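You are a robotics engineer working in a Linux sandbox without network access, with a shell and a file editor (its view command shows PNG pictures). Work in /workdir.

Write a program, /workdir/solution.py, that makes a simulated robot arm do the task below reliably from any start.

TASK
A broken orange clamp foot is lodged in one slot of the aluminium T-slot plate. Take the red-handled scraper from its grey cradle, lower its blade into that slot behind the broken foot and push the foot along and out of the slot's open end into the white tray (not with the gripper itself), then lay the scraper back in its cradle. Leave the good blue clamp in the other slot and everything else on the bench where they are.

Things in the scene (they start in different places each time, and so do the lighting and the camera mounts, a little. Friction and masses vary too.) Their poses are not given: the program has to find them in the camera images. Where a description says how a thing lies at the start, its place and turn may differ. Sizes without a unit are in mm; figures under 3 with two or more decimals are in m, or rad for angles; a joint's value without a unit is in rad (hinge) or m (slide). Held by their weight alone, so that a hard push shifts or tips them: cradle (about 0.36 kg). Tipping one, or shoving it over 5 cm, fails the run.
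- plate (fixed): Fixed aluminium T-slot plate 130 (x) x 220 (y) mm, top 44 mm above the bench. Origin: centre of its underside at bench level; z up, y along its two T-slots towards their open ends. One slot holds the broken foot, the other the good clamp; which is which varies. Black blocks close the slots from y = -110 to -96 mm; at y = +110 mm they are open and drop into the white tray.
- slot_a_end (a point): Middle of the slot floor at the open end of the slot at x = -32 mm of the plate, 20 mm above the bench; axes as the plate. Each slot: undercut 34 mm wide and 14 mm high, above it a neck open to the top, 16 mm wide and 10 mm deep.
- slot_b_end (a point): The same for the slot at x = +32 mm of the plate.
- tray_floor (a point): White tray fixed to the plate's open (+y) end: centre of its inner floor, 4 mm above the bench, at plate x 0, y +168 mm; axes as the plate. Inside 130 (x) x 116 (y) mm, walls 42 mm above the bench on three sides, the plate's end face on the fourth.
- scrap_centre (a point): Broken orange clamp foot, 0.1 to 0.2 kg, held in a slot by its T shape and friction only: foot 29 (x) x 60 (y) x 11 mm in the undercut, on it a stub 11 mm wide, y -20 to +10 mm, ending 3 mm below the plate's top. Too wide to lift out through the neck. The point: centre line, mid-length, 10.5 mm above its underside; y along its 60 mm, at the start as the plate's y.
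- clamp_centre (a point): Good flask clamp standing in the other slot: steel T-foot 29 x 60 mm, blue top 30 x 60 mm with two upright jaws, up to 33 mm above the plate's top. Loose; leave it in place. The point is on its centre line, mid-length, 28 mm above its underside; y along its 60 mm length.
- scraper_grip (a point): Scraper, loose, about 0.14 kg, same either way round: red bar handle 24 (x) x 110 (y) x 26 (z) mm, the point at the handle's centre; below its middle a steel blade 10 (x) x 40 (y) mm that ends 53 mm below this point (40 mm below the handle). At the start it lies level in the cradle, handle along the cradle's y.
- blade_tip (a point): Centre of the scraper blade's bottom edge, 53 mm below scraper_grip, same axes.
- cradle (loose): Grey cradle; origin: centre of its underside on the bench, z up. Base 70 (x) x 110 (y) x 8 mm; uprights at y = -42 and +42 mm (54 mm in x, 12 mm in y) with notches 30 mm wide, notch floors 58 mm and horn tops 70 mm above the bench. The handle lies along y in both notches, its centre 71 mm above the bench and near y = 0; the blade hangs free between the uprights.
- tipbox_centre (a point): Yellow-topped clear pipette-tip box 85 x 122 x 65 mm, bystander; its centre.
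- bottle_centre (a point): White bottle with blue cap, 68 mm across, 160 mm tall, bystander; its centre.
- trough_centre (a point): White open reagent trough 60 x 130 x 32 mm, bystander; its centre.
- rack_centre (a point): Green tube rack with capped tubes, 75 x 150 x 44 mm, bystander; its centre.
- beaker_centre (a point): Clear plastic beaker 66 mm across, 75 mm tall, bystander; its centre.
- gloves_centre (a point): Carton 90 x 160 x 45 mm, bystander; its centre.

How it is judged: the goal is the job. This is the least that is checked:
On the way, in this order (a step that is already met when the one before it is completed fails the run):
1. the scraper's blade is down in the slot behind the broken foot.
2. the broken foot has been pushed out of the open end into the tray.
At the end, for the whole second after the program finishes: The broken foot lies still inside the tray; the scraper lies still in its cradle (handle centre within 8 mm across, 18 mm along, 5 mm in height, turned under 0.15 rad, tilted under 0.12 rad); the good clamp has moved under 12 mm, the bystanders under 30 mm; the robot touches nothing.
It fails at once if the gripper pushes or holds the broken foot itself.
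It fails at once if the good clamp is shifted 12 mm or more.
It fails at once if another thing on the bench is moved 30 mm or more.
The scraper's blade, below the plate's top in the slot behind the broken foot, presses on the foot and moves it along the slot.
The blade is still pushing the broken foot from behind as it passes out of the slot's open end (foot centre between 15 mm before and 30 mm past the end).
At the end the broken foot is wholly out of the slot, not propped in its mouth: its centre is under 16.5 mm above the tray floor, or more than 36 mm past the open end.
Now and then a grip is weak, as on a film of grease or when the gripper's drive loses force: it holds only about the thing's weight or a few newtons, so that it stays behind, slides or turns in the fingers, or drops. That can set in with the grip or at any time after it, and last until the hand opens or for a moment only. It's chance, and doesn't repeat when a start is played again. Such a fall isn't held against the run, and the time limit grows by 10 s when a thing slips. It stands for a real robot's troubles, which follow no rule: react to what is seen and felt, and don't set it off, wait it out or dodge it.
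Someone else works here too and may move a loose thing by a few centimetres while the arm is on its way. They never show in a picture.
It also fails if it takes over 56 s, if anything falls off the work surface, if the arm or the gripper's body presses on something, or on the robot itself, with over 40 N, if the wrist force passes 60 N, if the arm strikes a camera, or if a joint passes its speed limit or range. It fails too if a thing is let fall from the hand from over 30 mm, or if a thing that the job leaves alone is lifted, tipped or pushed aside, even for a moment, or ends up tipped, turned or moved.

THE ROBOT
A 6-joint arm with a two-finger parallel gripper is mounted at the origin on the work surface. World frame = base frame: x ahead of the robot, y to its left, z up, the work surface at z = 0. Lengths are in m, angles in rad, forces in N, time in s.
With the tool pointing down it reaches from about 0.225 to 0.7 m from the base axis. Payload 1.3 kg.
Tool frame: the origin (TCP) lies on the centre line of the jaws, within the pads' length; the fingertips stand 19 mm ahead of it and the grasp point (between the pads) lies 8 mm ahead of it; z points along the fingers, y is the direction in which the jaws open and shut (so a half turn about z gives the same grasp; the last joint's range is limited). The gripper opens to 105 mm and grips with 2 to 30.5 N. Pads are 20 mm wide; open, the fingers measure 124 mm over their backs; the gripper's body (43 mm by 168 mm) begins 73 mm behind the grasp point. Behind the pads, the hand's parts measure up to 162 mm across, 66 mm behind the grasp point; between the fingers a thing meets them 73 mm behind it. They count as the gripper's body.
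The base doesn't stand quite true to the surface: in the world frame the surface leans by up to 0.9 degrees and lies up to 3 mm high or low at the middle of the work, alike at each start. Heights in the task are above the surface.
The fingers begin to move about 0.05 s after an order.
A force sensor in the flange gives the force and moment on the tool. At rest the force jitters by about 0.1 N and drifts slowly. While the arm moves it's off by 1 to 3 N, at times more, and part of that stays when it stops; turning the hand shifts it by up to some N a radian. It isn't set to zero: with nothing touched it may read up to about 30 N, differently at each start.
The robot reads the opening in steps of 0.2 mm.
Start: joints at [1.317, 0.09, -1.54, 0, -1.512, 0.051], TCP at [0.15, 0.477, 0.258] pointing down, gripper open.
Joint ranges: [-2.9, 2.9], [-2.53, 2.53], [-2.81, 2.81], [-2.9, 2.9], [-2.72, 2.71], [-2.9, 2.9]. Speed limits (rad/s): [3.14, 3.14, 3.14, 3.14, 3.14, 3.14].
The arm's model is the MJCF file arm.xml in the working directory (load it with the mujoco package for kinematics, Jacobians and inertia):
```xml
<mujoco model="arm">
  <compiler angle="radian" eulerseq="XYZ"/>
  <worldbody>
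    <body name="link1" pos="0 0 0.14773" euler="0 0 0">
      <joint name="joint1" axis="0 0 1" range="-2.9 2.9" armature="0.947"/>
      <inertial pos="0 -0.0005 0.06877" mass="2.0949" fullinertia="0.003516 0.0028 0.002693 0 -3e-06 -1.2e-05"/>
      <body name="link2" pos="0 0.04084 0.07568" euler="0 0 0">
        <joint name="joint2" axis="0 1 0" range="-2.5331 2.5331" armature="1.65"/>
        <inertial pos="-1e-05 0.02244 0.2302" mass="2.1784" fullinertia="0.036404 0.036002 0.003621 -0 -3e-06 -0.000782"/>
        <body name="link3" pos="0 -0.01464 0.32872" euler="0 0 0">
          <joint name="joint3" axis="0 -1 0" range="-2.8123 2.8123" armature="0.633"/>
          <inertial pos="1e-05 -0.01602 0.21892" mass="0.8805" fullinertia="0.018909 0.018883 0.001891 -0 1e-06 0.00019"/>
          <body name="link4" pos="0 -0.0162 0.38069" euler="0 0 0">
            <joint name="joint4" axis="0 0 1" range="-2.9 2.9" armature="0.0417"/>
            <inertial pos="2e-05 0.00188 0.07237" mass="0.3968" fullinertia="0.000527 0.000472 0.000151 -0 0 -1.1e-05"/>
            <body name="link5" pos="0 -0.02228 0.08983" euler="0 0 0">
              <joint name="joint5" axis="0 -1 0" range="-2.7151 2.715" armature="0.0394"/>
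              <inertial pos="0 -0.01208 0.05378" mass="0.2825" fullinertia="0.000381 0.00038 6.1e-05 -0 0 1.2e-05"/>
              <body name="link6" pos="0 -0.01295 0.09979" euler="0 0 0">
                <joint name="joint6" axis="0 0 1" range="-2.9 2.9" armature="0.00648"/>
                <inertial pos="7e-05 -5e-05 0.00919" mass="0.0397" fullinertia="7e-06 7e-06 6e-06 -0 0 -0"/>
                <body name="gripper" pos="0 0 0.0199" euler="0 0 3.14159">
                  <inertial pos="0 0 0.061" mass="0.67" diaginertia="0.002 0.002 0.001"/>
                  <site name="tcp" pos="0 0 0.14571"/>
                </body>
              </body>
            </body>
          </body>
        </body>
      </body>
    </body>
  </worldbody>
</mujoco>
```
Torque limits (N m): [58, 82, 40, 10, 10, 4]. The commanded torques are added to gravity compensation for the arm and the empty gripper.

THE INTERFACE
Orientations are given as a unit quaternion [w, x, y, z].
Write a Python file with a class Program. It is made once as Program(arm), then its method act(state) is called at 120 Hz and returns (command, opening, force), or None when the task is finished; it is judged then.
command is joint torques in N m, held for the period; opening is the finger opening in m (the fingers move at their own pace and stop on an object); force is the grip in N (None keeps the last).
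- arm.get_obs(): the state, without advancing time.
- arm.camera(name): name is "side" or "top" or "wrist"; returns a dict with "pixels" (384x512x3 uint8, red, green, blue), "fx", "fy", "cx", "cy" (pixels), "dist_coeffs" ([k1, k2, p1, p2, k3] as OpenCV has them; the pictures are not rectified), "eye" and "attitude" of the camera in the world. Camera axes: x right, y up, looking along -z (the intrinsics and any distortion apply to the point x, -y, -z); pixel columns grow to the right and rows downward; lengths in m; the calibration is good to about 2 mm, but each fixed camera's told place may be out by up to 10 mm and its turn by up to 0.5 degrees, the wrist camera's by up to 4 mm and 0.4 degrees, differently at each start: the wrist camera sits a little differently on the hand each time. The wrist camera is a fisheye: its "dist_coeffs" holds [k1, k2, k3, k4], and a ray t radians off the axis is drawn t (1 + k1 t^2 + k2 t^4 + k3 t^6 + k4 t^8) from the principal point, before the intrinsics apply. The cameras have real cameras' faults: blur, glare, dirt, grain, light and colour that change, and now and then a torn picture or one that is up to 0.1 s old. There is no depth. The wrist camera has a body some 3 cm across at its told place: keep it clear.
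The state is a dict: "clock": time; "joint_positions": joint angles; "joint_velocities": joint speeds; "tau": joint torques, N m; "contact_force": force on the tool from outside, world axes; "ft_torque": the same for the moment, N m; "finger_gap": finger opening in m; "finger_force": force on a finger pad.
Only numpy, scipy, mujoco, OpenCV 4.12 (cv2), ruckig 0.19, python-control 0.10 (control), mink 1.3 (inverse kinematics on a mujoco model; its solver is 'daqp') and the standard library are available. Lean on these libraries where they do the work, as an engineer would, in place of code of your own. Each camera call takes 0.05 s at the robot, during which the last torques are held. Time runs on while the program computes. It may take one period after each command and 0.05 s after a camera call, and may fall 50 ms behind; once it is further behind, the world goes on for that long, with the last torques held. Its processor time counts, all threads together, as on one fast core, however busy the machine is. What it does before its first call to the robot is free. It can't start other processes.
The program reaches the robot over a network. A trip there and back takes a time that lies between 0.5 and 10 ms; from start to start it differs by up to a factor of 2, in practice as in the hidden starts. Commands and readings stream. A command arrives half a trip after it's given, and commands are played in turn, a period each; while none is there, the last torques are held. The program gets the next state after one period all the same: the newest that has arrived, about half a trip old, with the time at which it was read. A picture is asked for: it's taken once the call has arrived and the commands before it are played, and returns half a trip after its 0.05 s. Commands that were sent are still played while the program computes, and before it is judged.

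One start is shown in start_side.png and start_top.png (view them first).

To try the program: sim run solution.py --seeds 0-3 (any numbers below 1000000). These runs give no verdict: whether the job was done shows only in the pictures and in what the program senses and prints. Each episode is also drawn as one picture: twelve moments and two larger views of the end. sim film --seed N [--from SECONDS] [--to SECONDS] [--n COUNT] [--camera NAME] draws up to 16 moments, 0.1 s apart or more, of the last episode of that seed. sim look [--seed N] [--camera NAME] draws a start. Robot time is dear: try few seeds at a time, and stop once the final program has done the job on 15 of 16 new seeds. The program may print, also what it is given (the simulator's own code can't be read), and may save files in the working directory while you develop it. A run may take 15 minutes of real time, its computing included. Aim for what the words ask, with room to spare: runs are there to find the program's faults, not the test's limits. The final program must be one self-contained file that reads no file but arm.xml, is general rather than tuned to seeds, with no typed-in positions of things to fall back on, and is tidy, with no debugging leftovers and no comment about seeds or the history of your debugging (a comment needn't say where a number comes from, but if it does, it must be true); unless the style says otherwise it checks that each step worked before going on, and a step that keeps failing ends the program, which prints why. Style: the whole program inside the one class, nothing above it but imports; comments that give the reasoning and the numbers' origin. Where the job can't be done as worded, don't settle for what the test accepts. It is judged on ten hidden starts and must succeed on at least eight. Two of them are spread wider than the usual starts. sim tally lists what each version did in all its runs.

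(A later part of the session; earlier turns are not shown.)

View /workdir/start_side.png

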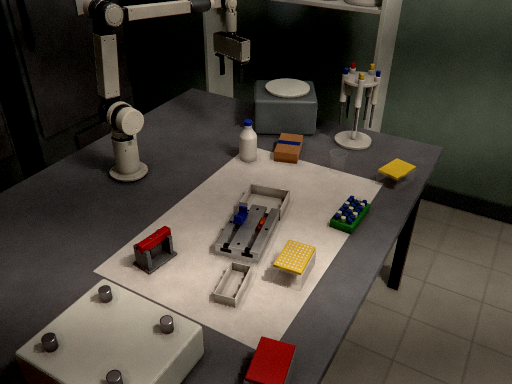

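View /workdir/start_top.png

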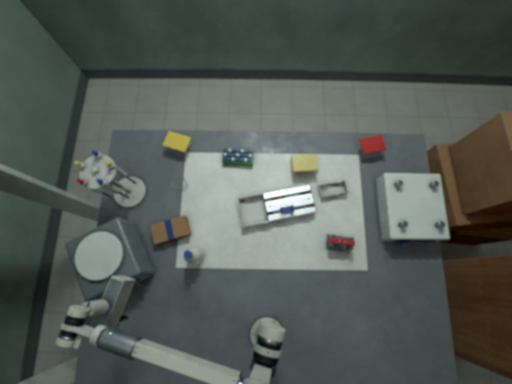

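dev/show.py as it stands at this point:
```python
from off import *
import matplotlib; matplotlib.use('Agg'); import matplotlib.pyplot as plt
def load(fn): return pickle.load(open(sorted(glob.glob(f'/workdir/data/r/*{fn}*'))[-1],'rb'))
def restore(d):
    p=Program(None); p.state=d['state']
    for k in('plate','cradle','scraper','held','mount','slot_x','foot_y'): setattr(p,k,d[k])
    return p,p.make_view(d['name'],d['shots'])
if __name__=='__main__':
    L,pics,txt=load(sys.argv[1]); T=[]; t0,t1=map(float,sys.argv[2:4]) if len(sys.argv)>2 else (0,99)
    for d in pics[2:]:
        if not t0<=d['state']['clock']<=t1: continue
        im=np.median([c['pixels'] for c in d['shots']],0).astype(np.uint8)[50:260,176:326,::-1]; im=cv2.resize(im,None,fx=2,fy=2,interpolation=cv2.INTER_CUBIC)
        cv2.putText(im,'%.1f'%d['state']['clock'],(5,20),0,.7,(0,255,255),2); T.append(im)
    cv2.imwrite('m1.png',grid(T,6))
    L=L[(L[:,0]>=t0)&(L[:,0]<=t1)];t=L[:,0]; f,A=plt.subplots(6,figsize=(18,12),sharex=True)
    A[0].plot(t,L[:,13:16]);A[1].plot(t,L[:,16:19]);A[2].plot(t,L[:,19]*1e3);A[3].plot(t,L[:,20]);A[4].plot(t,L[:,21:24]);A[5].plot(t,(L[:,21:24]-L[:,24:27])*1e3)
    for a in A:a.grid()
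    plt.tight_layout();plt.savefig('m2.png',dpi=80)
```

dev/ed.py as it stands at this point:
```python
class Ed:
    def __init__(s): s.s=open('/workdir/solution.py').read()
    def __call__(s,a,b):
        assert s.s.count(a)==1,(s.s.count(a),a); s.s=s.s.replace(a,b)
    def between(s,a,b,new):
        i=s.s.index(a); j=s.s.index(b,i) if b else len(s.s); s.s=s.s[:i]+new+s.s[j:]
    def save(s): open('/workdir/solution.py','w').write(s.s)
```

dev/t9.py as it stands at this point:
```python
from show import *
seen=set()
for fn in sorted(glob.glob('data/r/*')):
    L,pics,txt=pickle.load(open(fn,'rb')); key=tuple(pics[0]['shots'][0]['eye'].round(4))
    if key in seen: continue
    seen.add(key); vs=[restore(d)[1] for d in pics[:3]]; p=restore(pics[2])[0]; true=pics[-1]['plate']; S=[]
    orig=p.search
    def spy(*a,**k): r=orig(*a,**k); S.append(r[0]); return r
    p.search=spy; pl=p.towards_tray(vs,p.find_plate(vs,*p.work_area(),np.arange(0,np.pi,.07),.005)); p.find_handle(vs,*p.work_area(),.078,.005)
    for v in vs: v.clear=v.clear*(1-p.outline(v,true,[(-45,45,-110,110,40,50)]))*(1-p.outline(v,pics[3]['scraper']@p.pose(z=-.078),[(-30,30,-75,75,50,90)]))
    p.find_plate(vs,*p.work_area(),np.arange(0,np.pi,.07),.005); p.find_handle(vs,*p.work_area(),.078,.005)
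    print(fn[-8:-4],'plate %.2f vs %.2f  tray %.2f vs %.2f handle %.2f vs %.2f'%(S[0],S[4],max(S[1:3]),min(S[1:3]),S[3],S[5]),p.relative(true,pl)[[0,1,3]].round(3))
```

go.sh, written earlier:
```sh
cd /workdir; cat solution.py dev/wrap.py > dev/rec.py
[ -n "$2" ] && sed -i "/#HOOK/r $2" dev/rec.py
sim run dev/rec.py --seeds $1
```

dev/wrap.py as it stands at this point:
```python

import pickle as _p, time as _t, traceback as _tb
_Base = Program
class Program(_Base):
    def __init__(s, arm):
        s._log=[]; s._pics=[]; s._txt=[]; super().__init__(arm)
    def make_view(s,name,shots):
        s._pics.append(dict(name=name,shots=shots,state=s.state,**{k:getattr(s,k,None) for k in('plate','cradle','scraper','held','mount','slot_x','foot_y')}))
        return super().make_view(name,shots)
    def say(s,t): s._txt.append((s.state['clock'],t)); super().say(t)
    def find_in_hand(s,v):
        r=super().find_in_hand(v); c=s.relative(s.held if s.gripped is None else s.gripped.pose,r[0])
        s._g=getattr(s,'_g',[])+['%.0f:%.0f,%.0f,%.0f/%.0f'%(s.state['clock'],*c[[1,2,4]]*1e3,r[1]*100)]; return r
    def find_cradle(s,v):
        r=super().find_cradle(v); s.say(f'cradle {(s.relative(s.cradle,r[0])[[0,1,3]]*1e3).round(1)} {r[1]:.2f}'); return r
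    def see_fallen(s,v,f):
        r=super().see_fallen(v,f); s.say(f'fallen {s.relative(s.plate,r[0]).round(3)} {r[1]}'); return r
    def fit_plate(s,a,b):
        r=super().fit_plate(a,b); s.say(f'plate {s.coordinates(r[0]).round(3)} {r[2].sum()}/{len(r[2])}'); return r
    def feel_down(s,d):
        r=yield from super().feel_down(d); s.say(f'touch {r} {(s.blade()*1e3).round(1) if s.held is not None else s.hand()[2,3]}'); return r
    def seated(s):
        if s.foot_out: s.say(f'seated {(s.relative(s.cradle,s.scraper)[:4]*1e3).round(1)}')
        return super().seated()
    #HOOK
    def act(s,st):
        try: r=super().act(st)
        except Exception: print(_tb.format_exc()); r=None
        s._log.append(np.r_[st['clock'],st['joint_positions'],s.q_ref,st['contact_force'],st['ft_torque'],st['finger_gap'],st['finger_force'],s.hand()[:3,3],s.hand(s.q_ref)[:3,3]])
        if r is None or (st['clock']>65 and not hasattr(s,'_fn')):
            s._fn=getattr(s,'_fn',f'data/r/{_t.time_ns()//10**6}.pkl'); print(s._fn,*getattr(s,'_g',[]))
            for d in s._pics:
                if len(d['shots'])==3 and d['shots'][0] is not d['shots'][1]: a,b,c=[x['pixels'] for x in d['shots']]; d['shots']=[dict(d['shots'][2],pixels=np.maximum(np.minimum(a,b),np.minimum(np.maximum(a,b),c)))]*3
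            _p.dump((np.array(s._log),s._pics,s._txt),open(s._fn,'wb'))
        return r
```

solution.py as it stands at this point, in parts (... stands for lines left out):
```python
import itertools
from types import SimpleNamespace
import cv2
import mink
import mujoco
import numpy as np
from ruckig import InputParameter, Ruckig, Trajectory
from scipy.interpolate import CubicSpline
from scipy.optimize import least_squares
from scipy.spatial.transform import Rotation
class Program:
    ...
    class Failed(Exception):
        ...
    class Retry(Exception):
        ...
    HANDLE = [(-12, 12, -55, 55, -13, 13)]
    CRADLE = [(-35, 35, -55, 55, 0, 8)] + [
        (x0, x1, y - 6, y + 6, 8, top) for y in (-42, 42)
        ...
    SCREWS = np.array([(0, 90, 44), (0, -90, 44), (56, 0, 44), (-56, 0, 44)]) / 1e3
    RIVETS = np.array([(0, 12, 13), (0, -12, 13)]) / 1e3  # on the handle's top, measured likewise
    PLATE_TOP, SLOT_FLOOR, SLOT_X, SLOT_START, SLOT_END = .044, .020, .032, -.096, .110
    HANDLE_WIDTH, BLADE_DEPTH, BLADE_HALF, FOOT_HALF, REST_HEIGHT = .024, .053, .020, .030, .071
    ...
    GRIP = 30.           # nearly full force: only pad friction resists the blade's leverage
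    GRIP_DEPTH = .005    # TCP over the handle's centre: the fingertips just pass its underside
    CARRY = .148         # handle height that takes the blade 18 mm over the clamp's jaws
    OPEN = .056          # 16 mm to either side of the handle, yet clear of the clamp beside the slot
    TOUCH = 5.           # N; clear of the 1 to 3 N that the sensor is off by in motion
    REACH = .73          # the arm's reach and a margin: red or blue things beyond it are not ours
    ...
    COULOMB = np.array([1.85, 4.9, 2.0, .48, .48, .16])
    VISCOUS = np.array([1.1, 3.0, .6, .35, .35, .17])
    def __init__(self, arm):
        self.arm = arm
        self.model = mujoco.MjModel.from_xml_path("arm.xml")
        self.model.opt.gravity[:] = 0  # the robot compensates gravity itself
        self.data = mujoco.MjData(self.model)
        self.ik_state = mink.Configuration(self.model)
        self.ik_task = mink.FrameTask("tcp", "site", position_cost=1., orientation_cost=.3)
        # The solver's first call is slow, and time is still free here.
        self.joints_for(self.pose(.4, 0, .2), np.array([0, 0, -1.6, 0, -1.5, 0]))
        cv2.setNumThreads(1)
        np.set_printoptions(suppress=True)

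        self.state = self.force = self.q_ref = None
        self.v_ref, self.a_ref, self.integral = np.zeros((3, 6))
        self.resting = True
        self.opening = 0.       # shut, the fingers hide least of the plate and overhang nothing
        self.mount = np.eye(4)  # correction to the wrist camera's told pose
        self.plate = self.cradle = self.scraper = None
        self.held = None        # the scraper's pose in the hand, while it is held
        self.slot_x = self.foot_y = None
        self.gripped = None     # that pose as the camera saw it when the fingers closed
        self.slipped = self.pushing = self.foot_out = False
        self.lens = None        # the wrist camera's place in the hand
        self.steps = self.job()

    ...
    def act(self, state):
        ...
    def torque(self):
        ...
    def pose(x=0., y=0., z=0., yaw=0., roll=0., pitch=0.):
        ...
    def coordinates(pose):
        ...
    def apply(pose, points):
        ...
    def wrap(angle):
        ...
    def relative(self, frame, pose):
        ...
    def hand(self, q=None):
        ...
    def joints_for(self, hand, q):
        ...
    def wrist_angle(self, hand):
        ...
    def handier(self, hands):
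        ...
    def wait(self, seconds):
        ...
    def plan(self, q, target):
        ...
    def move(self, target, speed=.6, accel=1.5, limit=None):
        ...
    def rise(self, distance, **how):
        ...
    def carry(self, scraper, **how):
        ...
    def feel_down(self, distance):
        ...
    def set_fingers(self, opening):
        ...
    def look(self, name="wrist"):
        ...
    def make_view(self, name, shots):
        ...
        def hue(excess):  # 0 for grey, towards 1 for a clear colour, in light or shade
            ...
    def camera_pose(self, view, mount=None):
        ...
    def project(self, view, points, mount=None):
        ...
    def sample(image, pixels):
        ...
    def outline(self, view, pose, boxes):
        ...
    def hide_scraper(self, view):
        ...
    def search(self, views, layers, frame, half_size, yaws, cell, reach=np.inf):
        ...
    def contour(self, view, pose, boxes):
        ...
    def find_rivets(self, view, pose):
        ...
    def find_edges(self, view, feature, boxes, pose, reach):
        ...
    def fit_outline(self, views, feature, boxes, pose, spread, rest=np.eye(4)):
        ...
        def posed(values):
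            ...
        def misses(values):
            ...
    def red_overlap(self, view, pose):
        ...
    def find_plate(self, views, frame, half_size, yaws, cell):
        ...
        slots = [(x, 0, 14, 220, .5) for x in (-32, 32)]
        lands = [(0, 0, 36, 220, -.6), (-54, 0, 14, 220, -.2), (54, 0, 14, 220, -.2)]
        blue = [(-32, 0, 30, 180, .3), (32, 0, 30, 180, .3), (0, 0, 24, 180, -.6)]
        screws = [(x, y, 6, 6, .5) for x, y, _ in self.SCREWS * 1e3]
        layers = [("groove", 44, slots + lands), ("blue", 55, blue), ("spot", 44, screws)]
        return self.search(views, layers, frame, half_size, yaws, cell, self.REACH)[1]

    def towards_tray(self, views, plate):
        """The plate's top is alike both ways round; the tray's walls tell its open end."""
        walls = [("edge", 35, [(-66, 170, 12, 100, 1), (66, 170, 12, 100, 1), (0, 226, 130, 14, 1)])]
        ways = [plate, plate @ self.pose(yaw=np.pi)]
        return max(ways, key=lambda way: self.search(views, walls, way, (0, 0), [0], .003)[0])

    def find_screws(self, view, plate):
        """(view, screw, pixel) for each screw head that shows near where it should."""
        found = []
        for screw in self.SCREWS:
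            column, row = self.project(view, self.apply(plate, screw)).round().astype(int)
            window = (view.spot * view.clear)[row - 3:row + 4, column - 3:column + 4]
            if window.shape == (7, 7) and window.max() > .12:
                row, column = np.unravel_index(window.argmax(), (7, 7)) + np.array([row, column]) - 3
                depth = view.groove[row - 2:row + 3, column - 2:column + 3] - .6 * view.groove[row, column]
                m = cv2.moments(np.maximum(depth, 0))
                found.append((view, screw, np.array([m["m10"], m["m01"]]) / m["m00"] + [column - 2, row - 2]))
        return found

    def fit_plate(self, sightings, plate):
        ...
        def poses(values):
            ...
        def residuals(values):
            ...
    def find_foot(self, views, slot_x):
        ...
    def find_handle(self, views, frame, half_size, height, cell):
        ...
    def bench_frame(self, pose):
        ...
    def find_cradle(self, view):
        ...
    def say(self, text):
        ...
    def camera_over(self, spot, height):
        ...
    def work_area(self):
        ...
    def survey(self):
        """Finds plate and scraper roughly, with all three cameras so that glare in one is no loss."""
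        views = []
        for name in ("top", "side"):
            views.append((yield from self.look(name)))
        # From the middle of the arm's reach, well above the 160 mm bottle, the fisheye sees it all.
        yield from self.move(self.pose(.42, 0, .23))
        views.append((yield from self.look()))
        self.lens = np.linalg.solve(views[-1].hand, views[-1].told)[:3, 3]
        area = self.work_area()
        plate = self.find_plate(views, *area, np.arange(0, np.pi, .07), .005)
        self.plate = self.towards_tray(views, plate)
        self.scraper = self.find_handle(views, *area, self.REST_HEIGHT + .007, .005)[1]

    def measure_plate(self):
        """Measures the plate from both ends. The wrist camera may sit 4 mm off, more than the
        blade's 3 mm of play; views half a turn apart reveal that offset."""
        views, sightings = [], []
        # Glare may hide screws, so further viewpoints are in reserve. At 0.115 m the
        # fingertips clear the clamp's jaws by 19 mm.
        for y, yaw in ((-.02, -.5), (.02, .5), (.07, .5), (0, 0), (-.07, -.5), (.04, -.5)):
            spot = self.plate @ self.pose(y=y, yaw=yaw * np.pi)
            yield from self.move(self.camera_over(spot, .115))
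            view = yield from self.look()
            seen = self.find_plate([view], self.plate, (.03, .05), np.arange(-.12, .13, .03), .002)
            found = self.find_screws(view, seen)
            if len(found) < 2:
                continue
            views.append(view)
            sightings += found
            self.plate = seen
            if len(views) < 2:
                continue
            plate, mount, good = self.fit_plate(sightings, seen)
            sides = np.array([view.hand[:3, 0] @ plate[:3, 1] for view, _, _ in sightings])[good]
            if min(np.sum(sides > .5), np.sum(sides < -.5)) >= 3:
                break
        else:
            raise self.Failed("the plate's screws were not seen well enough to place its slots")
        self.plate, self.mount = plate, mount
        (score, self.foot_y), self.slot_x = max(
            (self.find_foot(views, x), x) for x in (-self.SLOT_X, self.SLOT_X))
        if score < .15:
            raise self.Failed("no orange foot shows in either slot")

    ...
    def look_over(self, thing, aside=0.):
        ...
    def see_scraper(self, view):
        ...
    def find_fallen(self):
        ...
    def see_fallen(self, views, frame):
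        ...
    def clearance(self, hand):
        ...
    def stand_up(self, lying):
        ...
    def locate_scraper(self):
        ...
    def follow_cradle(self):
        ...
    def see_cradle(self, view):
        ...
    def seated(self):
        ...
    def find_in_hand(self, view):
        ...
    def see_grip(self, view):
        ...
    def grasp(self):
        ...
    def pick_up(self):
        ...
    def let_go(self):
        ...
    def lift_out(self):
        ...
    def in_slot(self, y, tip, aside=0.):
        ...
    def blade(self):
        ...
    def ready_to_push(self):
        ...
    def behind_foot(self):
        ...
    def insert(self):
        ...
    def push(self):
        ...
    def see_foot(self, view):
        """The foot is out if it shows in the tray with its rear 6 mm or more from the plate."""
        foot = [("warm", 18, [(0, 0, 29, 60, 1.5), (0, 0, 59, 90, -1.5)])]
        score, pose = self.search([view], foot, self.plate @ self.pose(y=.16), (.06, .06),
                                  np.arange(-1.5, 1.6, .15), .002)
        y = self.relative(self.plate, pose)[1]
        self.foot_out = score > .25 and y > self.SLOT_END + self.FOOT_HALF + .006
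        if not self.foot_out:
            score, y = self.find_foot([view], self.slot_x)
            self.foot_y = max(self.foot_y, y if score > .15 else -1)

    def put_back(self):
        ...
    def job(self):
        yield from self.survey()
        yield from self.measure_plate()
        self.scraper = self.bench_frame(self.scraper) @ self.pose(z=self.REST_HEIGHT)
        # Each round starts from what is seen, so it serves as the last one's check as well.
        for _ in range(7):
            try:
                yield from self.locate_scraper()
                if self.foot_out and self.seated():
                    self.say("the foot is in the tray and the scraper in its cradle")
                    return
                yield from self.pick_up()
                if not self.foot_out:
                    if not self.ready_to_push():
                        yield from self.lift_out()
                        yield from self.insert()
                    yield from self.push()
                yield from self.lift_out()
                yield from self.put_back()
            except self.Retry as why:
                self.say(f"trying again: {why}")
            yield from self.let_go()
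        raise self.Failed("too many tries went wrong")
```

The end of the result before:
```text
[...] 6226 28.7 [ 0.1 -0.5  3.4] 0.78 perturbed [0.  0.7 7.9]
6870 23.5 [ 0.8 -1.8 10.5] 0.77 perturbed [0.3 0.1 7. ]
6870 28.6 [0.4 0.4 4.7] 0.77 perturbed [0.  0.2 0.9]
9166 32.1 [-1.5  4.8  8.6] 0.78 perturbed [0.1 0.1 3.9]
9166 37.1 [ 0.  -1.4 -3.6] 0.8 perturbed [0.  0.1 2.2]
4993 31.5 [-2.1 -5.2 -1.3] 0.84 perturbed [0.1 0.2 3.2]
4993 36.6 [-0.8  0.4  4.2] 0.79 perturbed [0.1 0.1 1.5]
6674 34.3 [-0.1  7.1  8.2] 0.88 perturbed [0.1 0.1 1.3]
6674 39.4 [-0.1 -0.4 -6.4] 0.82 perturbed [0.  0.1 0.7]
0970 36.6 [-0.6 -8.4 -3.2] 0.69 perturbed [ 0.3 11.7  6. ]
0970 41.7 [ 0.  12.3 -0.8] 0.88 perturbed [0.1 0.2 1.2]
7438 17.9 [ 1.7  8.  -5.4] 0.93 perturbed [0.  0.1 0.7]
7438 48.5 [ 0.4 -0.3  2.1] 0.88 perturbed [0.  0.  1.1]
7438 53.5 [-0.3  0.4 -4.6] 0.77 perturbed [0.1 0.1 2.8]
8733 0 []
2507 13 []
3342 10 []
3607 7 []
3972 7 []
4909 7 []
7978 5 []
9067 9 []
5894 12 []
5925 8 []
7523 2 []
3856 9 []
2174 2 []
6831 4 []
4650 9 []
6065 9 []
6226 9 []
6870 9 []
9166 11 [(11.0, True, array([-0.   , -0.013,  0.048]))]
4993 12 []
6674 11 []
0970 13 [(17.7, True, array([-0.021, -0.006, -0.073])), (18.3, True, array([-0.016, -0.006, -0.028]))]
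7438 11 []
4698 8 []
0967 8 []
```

```bash
cd /workdir; cat > dev/t11.py <<'E'
from show import *
seen=set()
W={'a':[("edge",35,[(-66,170,12,100,1),(66,170,12,100,1),(0,226,130,14,1)])],
'b':[("edge",40,[(-66,170,10,100,1),(66,170,10,100,1),(0,227,130,10,1),(0,168,70,70,-1.5),(0,255,130,16,-.5),(-95,170,16,100,-.5),(95,170,16,100,-.5)])],
'c':[("shade",44,[(x,y,10,10,k) for x in(-32,32) for y,k in((-103,1),(104,-1))])]}
for fn in sorted(glob.glob('data/r/*')):
    L,pics,txt=pickle.load(open(fn,'rb')); key=tuple(pics[0]['shots'][0]['eye'].round(4))
    if key in seen or len(pics)<6: continue
    seen.add(key); vs=[restore(d)[1] for d in pics[:5]]; p=restore(pics[5])[0]; true=p.plate; o=''
    for k,w in W.items():
        for V in(vs[:3],vs[2:]): o+='%s %5.2f %5.2f | '%(k,*[p.search(V,w,true@p.pose(yaw=a),(0,0),[0],.002)[0] for a in(0,np.pi)])
    print(fn[-8:-4],o)
E
python dev/t11.py
```

```text
2507 a  2.18  1.06 | a  2.09  1.11 | b  1.04 -0.08 | b  1.62  0.40 | c  1.08 -0.99 | c  1.91 -1.74 | 
3342 a  2.15  1.10 | a  2.33  0.78 | b  0.81 -0.28 | b  1.69 -0.06 | c  1.07 -1.00 | c  2.19 -2.03 | 
3607 a  2.07  1.16 | a  1.77  0.67 | b  1.02 -0.19 | b  1.34 -0.29 | c  0.84 -0.82 | c  1.91 -1.86 | 
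3972 a  2.05  1.44 | a  1.85  0.97 | b  1.06  0.16 | b  1.35 -0.21 | c  0.03  0.04 | c  0.76 -0.57 | 
4909 a  1.77  0.58 | a  2.02  0.63 | b  0.88 -0.08 | b  1.24  0.08 | c  0.93 -0.91 | c  2.21 -2.10 | 
7978 a  2.09  0.50 | a  2.09  0.26 | b  1.00 -0.01 | b  1.09  0.04 | c  1.08 -1.08 | c  1.68 -1.54 | 
9067 a  2.11  0.65 | a  1.68  0.71 | b  1.13 -0.16 | b  1.05  0.23 | c  0.75 -0.70 | c  0.61 -0.47 | 
5894 a  2.02  0.64 | a  2.00  0.63 | b  0.91 -0.07 | b  1.24  0.01 | c  0.00  0.08 | c  0.93 -0.74 | 
5925 a  1.88  0.91 | a  2.04  0.74 | b  1.37 -0.10 | b  1.68 -0.16 | c  0.76 -0.74 | c  1.76 -1.70 | 
2174 a  1.70  0.50 | a  1.73  0.27 | b  0.77  0.01 | b  0.99  0.02 | c  0.81 -0.73 | c  0.89 -0.72 | 
6831 a  1.76  0.43 | a  1.44  0.34 | b  0.51 -0.06 | b  0.45 -0.01 | c  0.56 -0.47 | c  0.86 -0.73 | 
4650 a  1.97  0.34 | a  1.65  0.20 | b  0.87 -0.12 | b  0.80  0.00 | c  1.02 -0.98 | c  0.49 -0.39 | 
6226 a  2.12  1.73 | a  2.13  1.53 | b  1.27  0.20 | b  1.61  0.36 | c  0.94 -0.90 | c  2.28 -2.17 | 
6870 a  1.64  1.13 | a  1.60  1.10 | b  0.35 -0.01 | b  0.88  0.14 | c  0.38 -0.35 | c -0.08  0.18 | 
9166 a  1.76  0.23 | a  1.77  0.23 | b  0.93 -0.08 | b  1.08 -0.02 | c  0.71 -0.67 | c  0.99 -0.86 | 
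4993 a  1.80  0.65 | a  1.73  0.53 | b  0.52 -0.08 | b  0.97  0.20 | c  0.50 -0.44 | c  0.80 -0.59 | 
6674 a  2.40  0.48 | a  2.34  0.26 | b  1.25 -0.10 | b  1.69  0.04 | c  1.46 -1.47 | c  2.21 -2.08 | 
0970 a  1.88  0.89 | a  1.64  0.83 | b  0.87  0.08 | b  1.13  0.04 | c -0.13  0.17 | c -0.29  0.39 | 
4698 a  2.29  1.61 | a  2.22  1.44 | b  0.99  0.25 | b  1.46  0.58 | c  1.36 -1.38 | c  2.06 -1.92 |
```

```bash
cd /workdir; python - <<'E'
import sys,re; sys.path.insert(0,'dev')
from ed import Ed
R=Ed()
R.between("    def towards_tray(","    def find_screws",'''    def towards_tray(self, views, plate):
        """The plate's top is alike both ways round. Its open end has the tray's three walls,
        with a bare floor between them and little around; its other end has the black blocks."""
        walls = [(-66, 170, 11, 100, 2), (66, 170, 11, 100, 2), (0, 227, 130, 12, 2)]
        bare = [(0, 168, 70, 70, -1.5), (0, 255, 130, 16, -.5), (-95, 170, 16, 100, -.5), (95, 170, 16, 100, -.5)]
        blocks = [(x, y, 10, 10, weight) for x in (-32, 32) for y, weight in ((-103, .5), (103, -.5))]
        layers = [("edge", 38, walls + bare), ("shade", 44, blocks)]
        ways = [plate, plate @ self.pose(yaw=np.pi)]
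        return max(ways, key=lambda way: self.search(views, layers, way, (0, 0), [0], .003)[0])

''')
R("""        self.plate, self.mount = plate, mount
""","""        self.mount = mount
        self.plate = self.towards_tray(overview + views, plate)
""")
R("def measure_plate(self):","def measure_plate(self, overview):")
R("""        self.scraper = self.find_handle(views, *area, self.REST_HEIGHT + .007, .005)[1]
""","""        self.scraper = self.find_handle(views, *area, self.REST_HEIGHT + .007, .005)[1]
        return views
""")
R("""        yield from self.survey()
        yield from self.measure_plate()
""","""        overview = yield from self.survey()
        yield from self.measure_plate(overview)
""")
R("""            raise self.Failed("no orange foot shows in either slot")""","""            raise self.Failed("no orange foot shows in either slot")
        self.say(f"the foot is in the slot at x = {self.slot_x * 1e3:+.0f} mm, at y = {self.foot_y * 1e3:+.0f} mm")""")
R("""        if not self.foot_out:
            score, y = self.find_foot([view], self.slot_x)
            self.foot_y = max(self.foot_y, y if score > .15 else -1)
""","""        if self.foot_out:
            self.say(f"the foot is in the tray, its centre {(y - self.SLOT_END) * 1e3:.0f} mm past the slot's end")
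            return
        score, y = self.find_foot([view], self.slot_x)
        if score > .15:
            self.foot_y = max(self.foot_y, y)
""")
R("""                    self.say("the foot is in the tray and the scraper in its cradle")
""","""                    across, along = self.relative(self.cradle, self.scraper)[:2] * 1e3
                    self.say(f"the scraper is in its cradle, {across:+.1f} mm across and {along:+.1f} mm along")
""")
R("        np.set_printoptions(suppress=True)\n","")
R.save()
E
sed -i 's/^_Base = Program/_Base = Program; np.set_printoptions(suppress=True)/' dev/wrap.py
python dev/t9.py | cut -c1-80 | awk '{print $7,$9}' | tr '\n' ';'; bash dev/go.sh 12 dev/hook_back.py;  bash dev/go.sh 100-107
```

```text
3.19 0.72;3.51 0.64;3.07 0.40;3.18 1.43;2.75 0.16;3.71 -0.02;3.23 0.55;3.09 0.61;3.68 0.43;2.00 0.66;2.16 0.02;3.59 -0.18;3.84 1.46;1.91 1.43;2.72 -0.18;2.39 0.41;3.71 -0.14;2.62 0.81;4.01 0.91;seed 12: ran (47.56 s, 0.97 s of it while the program computed)
  peaks (forces smoothed over 0.04 s; joint_speed as a share of its limit): {'wrist_N': 4.38, 'joint_speed': 0.77}
  printed:
      5.9 s  plate [ 0.555  0.104 -0.    -0.162  0.007 -0.006] 8/8
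      5.9 s  the foot is in the slot at x = +32 mm, at y = +37 mm
      7.6 s  cradle [-0.1  4.7 -4. ] 0.82
     15.6 s  touch True [ 31.9 -25.3  14.2]
     17.9 s  touch True [31.9 -1.4 20.2]
     17.9 s  trying again: the scraper slipped in the slot
     27.9 s  the foot is in the tray, its centre 48 mm past the slot's end
    test drop 30.3083
     30.8 s  trying again: the fingers do not hold the handle by its sides
     34.5 s  fallen [ 0.055 -0.261  0.05   0.146 -0.821  0.011] True
     35.8 s  seated [ -26.9 -144.4   49.8   16.2]
     40.9 s  cradle [ -0.1   1.4 -45.8] 0.74
     44.2 s  touch True [  46.7 -409.2   19.7]
     46.0 s  cradle [ -0.2   0.8 -17.4] 0.77
     46.0 s  seated [ 0.7  0.6 71.  10.1]
     46.0 s  the scraper is in its cradle, +0.7 mm across and +0.6 mm along
    data/r/1799217055440.pkl 10:-1,-2,-37/90 11:0,0,14/87 13:0,1,32/83 17:1,8,60/88 17:1,8,58/87 22:1,0,40/88 24:-0,-0,-18/89 24:-0,-0,-14/88 27:-1,-1,-46/91 28:-1,-1,-26/89 29:-1,-1,-37/81 39:-1,-2,10/88 40:-0,-0,-5/86 41:0,-0,15/91
seed 12 drawn, picture: /workdir/pics/film_55_12.png
1 run
seed 100: ran (31.04 s, 0.74 s of it while the program computed)
  peaks (forces smoothed over 0.04 s; joint_speed as a share of its limit): {'wrist_N': 4.45, 'joint_speed': 0.77}
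  printed:
      5.8 s  plate [ 0.577  0.007 -0.001 -0.231  0.004 -0.001] 8/8
      5.8 s  the foot is in the slot at x = -32 mm, at y = +26 mm
      7.6 s  cradle [-0.2 -6.2 -3.7] 0.79
     15.5 s  touch True [-31.8 -36.2  21.4]
     21.7 s  the foot is in the tray, its centre 46 mm past the slot's end
     24.4 s  cradle [0.  2.2 2.8] 0.83
     27.7 s  touch True [  19.3 -331.    18.2]
     29.4 s  cradle [ 0.   0.5 -3.8] 0.79
     29.4 s  seated [ 0.  -0.4 71.   2.2]
     29.4 s  the scraper is in its cradle, +0.0 mm across and -0.4 mm along
    data/r/1799217087269.pkl 10:-2,-2,-50/94 11:0,-0,32/90 13:2,1,71/86 17:3,2,92/88 18:3,2,86/87 21:2,1,97/91 22:3,2,98/90 23:2,1,63/85 24:1,1,54/83
seed 101: ran (30.8 s, 0.57 s of it while the program computed)
  peaks (forces smoothed over 0.04 s; joint_speed as a share of its limit): {'wrist_N': 4.48, 'joint_speed': 0.77}
  printed:
      5.6 s  plate [ 0.651 -0.122 -0.001  0.051 -0.    -0.002] 8/8
      5.6 s  the foot is in the slot at x = +32 mm, at y = +9 mm
      7.0 s  cradle [ 0.6  1.7 10.5] 0.83
     14.4 s  touch True [ 32.1 -53.1  20.9]
     21.0 s  the foot is in the tray, its centre 46 mm past the slot's end
     24.2 s  cradle [-0.1  1.1  7. ] 0.71
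     27.4 s  touch True [-168.1  -73.8   18.6]
     29.2 s  cradle [0.3 0.6 2.3] 0.78
     29.2 s  seated [-0.2  0.9 71.   1.8]
     29.2 s  the scraper is in its cradle, -0.2 mm across and +0.9 mm along
    data/r/1799217087148.pkl 10:-3,-5,-38/90 11:2,2,47/84 12:2,2,48/84 16:2,2,47/86 18:2,2,46/86 20:2,3,56/86 21:2,2,42/85 22:3,3,80/84 24:2,2,54/94
seed 102: ran (32.55 s, 0.87 s of it while the program computed)
  peaks (forces smoothed over 0.04 s; joint_speed as a share of its limit): {'wrist_N': 4.47, 'joint_speed': 0.77}
  printed:
      5.7 s  plate [ 0.642 -0.004 -0.003 -0.101  0.004 -0.001] 6/6
      6.6 s  plate [ 0.642 -0.004 -0.003 -0.101  0.004 -0.001] 8/8
      6.6 s  the foot is in the slot at x = +32 mm, at y = +10 mm
      8.5 s  cradle [ 0.9 -0.5  4.8] 0.76
     16.4 s  touch True [ 32.1 -52.2  22. ]
     22.9 s  the foot is in the tray, its centre 44 mm past the slot's end
     25.7 s  cradle [ -0.8 -12.   -6.5] 0.67
     29.1 s  touch True [-162.5 -310.3   18.2]
     30.9 s  cradle [ 0.4  7.6 11.5] 0.74
     30.9 s  seated [ 0.2 -4.5 71.  -1.4]
     30.9 s  the scraper is in its cradle, +0.2 mm across and -4.5 mm along
    data/r/1799217092220.pkl 11:-2,-3,-18/88 12:0,-0,5/90 14:0,-0,21/72 18:1,0,14/77 19:1,1,12/74 22:-0,-1,13/72 23:1,0,26/73 24:1,0,31/71 26:0,-0,22/85
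seed 103: ran (30.97 s, 0.67 s of it while the program computed)
  peaks (forces smoothed over 0.04 s; joint_speed as a share of its limit): {'wrist_N': 3.98, 'joint_speed': 0.77}
  printed:
      5.6 s  plate [ 0.557 -0.037 -0.002  0.179  0.004  0.003] 8/8
      5.6 s  the foot is in the slot at x = -32 mm, at y = +3 mm
      6.9 s  cradle [ -0.7   6.7 -10.1] 0.68
     14.3 s  touch True [-31.7 -59.3  21.9]
     21.0 s  the foot is in the tray, its centre 46 mm past the slot's end
     24.2 s  cradle [-0.5  3.3 -2.5] 0.89
     27.5 s  touch True [  59.6 -228.8   20.5]
     29.3 s  cradle [-0.1  1.1  0.9] 0.81
     29.3 s  seated [ 0.4 -0.4 71.   1.4]
     29.3 s  the scraper is in its cradle, +0.4 mm across and -0.4 mm along
    data/r/1799217090402.pkl 10:-0,-1,52/88 11:0,-1,6/87 12:0,-1,-11/88 16:1,-0,14/89 18:1,-0,-1/91 20:0,-1,-23/93 21:2,0,2/91 22:-0,-2,-39/89 24:-2,-4,15/90
seed 104: ran (34.9 s, 0.79 s of it while the program computed)
  peaks (forces smoothed over 0.04 s; joint_speed as a share of its limit): {'wrist_N': 4.42, 'joint_speed': 0.77}
  printed:
      5.8 s  plate [ 0.645  0.079 -0.001 -0.185  0.002  0.   ] 5/5
      6.6 s  plate [ 0.644  0.079 -0.001 -0.186  0.003  0.002] 7/7
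      8.1 s  plate [ 0.645  0.079 -0.    -0.185  0.004  0.001] 11/11
      9.6 s  plate [ 0.645  0.079 -0.    -0.186  0.004  0.001] 15/15
      9.6 s  the foot is in the slot at x = -32 mm, at y = +33 mm
     11.1 s  cradle [0.3 4.7 7.6] 0.73
     19.1 s  touch True [-31.7 -29.3  21.4]
     25.2 s  the foot is in the tray, its centre 44 mm past the slot's end
     28.2 s  cradle [-0.9  1.8 -4.6] 0.74
     31.5 s  touch True [   4.6 -324.5   18.2]
     33.3 s  cradle [ 0.1  1.  10.6] 0.76
     33.3 s  seated [ -0.5  -0.8  71.  -17.3]
     33.3 s  the scraper is in its cradle, -0.5 mm across and -0.8 mm along
    data/r/1799217123824.pkl 14:-3,-3,-53/97 15:0,0,16/97 17:0,-1,73/79 20:-0,-2,73/70 22:0,-1,74/74 24:1,0,84/82 25:0,-1,66/78 26:-0,-1,78/63 28:1,1,38/94
seed 105: ran (31.35 s, 0.59 s of it while the program computed)
  peaks (forces smoothed over 0.04 s; joint_speed as a share of its limit): {'wrist_N': 3.95, 'joint_speed': 0.77}
  printed:
      5.7 s  plate [ 0.654  0.056 -0.001  0.01   0.007 -0.005] 8/8
      5.7 s  the foot is in the slot at x = +32 mm, at y = +11 mm
      7.3 s  cradle [-0.2 -1.7  8.3] 0.70
     15.1 s  touch True [ 32.1 -51.2  20.3]
     21.6 s  the foot is in the tray, its centre 46 mm past the slot's end
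     24.6 s  cradle [-0.3  1.7  9.8] 0.85
     27.9 s  touch True [-165.5 -333.    18.2]
     29.7 s  cradle [0.  0.4 3.2] 0.85
     29.7 s  seated [ 0.4  0.6 71.   5.5]
     29.7 s  the scraper is in its cradle, +0.4 mm across and +0.6 mm along
    data/r/1799217119658.pkl 10:-2,-3,-24/95 11:-1,-1,-19/96 13:0,0,8/96 16:1,1,46/96 18:1,1,54/96 20:1,1,52/94 22:1,1,53/96 23:-0,-0,7/95 25:1,1,19/85
seed 106: ran (30.98 s, 0.68 s of it while the program computed)
  peaks (forces smoothed over 0.04 s; joint_speed as a share of its limit): {'wrist_N': 4.0, 'joint_speed': 0.77}
  printed:
      5.7 s  plate [ 0.629 -0.113 -0.001 -0.021  0.003  0.002] 7/7
      5.7 s  the foot is in the slot at x = -32 mm, at y = +4 mm
      7.2 s  cradle [ 0.5 -1.5 13.4] 0.59
     14.7 s  touch True [-31.8 -58.3  21.9]
     21.3 s  the foot is in the tray, its centre 44 mm past the slot's end
     24.2 s  cradle [-0.8  0.6 12.5] 0.67
     27.5 s  touch True [-111.7 -301.4   18.3]
     29.3 s  cradle [ -0.8  11.4 -10.4] 0.62
     29.3 s  seated [ 0.7 -7.2 71.   0.7]
     29.3 s  the scraper is in its cradle, +0.7 mm across and -7.2 mm along
    data/r/1799217121342.pkl 10:-3,-6,-31/97 11:1,1,33/95 12:1,1,46/92 16:2,2,44/94 18:2,2,41/93 20:2,3,62/94 21:2,2,34/93 22:1,1,37/92 24:0,3,-11/74
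seed 107: ran (31.52 s, 0.69 s of it while the program computed)
  peaks (forces smoothed over 0.04 s; joint_speed as a share of its limit): {'wrist_N': 4.19, 'joint_speed': 0.77}
  printed:
      5.8 s  plate [ 0.574  0.118 -0.001  0.122  0.003 -0.002] 8/8
      5.8 s  the foot is in the slot at x = +32 mm, at y = +36 mm
      7.7 s  cradle [-0.7 -6.3  9.5] 0.72
     15.7 s  touch True [ 32.2 -26.1  22.8]
     21.7 s  the foot is in the tray, its centre 46 mm past the slot's end
     24.8 s  cradle [ -3.4  -0.7 -21.8] 0.64
     28.1 s  touch True [-193.1 -493.6   18.5]
     29.9 s  cradle [ 0.6 -2.3 17.8] 0.70
     29.9 s  seated [-0.1  1.3 71.  -5.8]
     29.9 s  the scraper is in its cradle, -0.1 mm across and +1.3 mm along
    data/r/1799217124456.pkl 10:-2,-6,42/94 11:0,1,-5/90 13:1,1,8/84 17:2,2,42/91 18:2,2,40/91 20:1,2,5/89 22:2,2,45/90 23:1,1,15/87 25:-1,-1,7/89
seed 100 drawn, picture: /workdir/pics/film_63_100.png
seed 101 drawn, picture: /workdir/pics/film_63_101.png
seed 102 drawn, picture: /workdir/pics/film_63_102.png
seed 103 drawn, picture: /workdir/pics/film_63_103.png
seed 104 drawn, picture: /workdir/pics/film_63_104.png
seed 105 drawn, picture: /workdir/pics/film_63_105.png
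seed 106 drawn, picture: /workdir/pics/film_63_106.png
seed 107 drawn, picture: /workdir/pics/film_63_107.png
8 run
```

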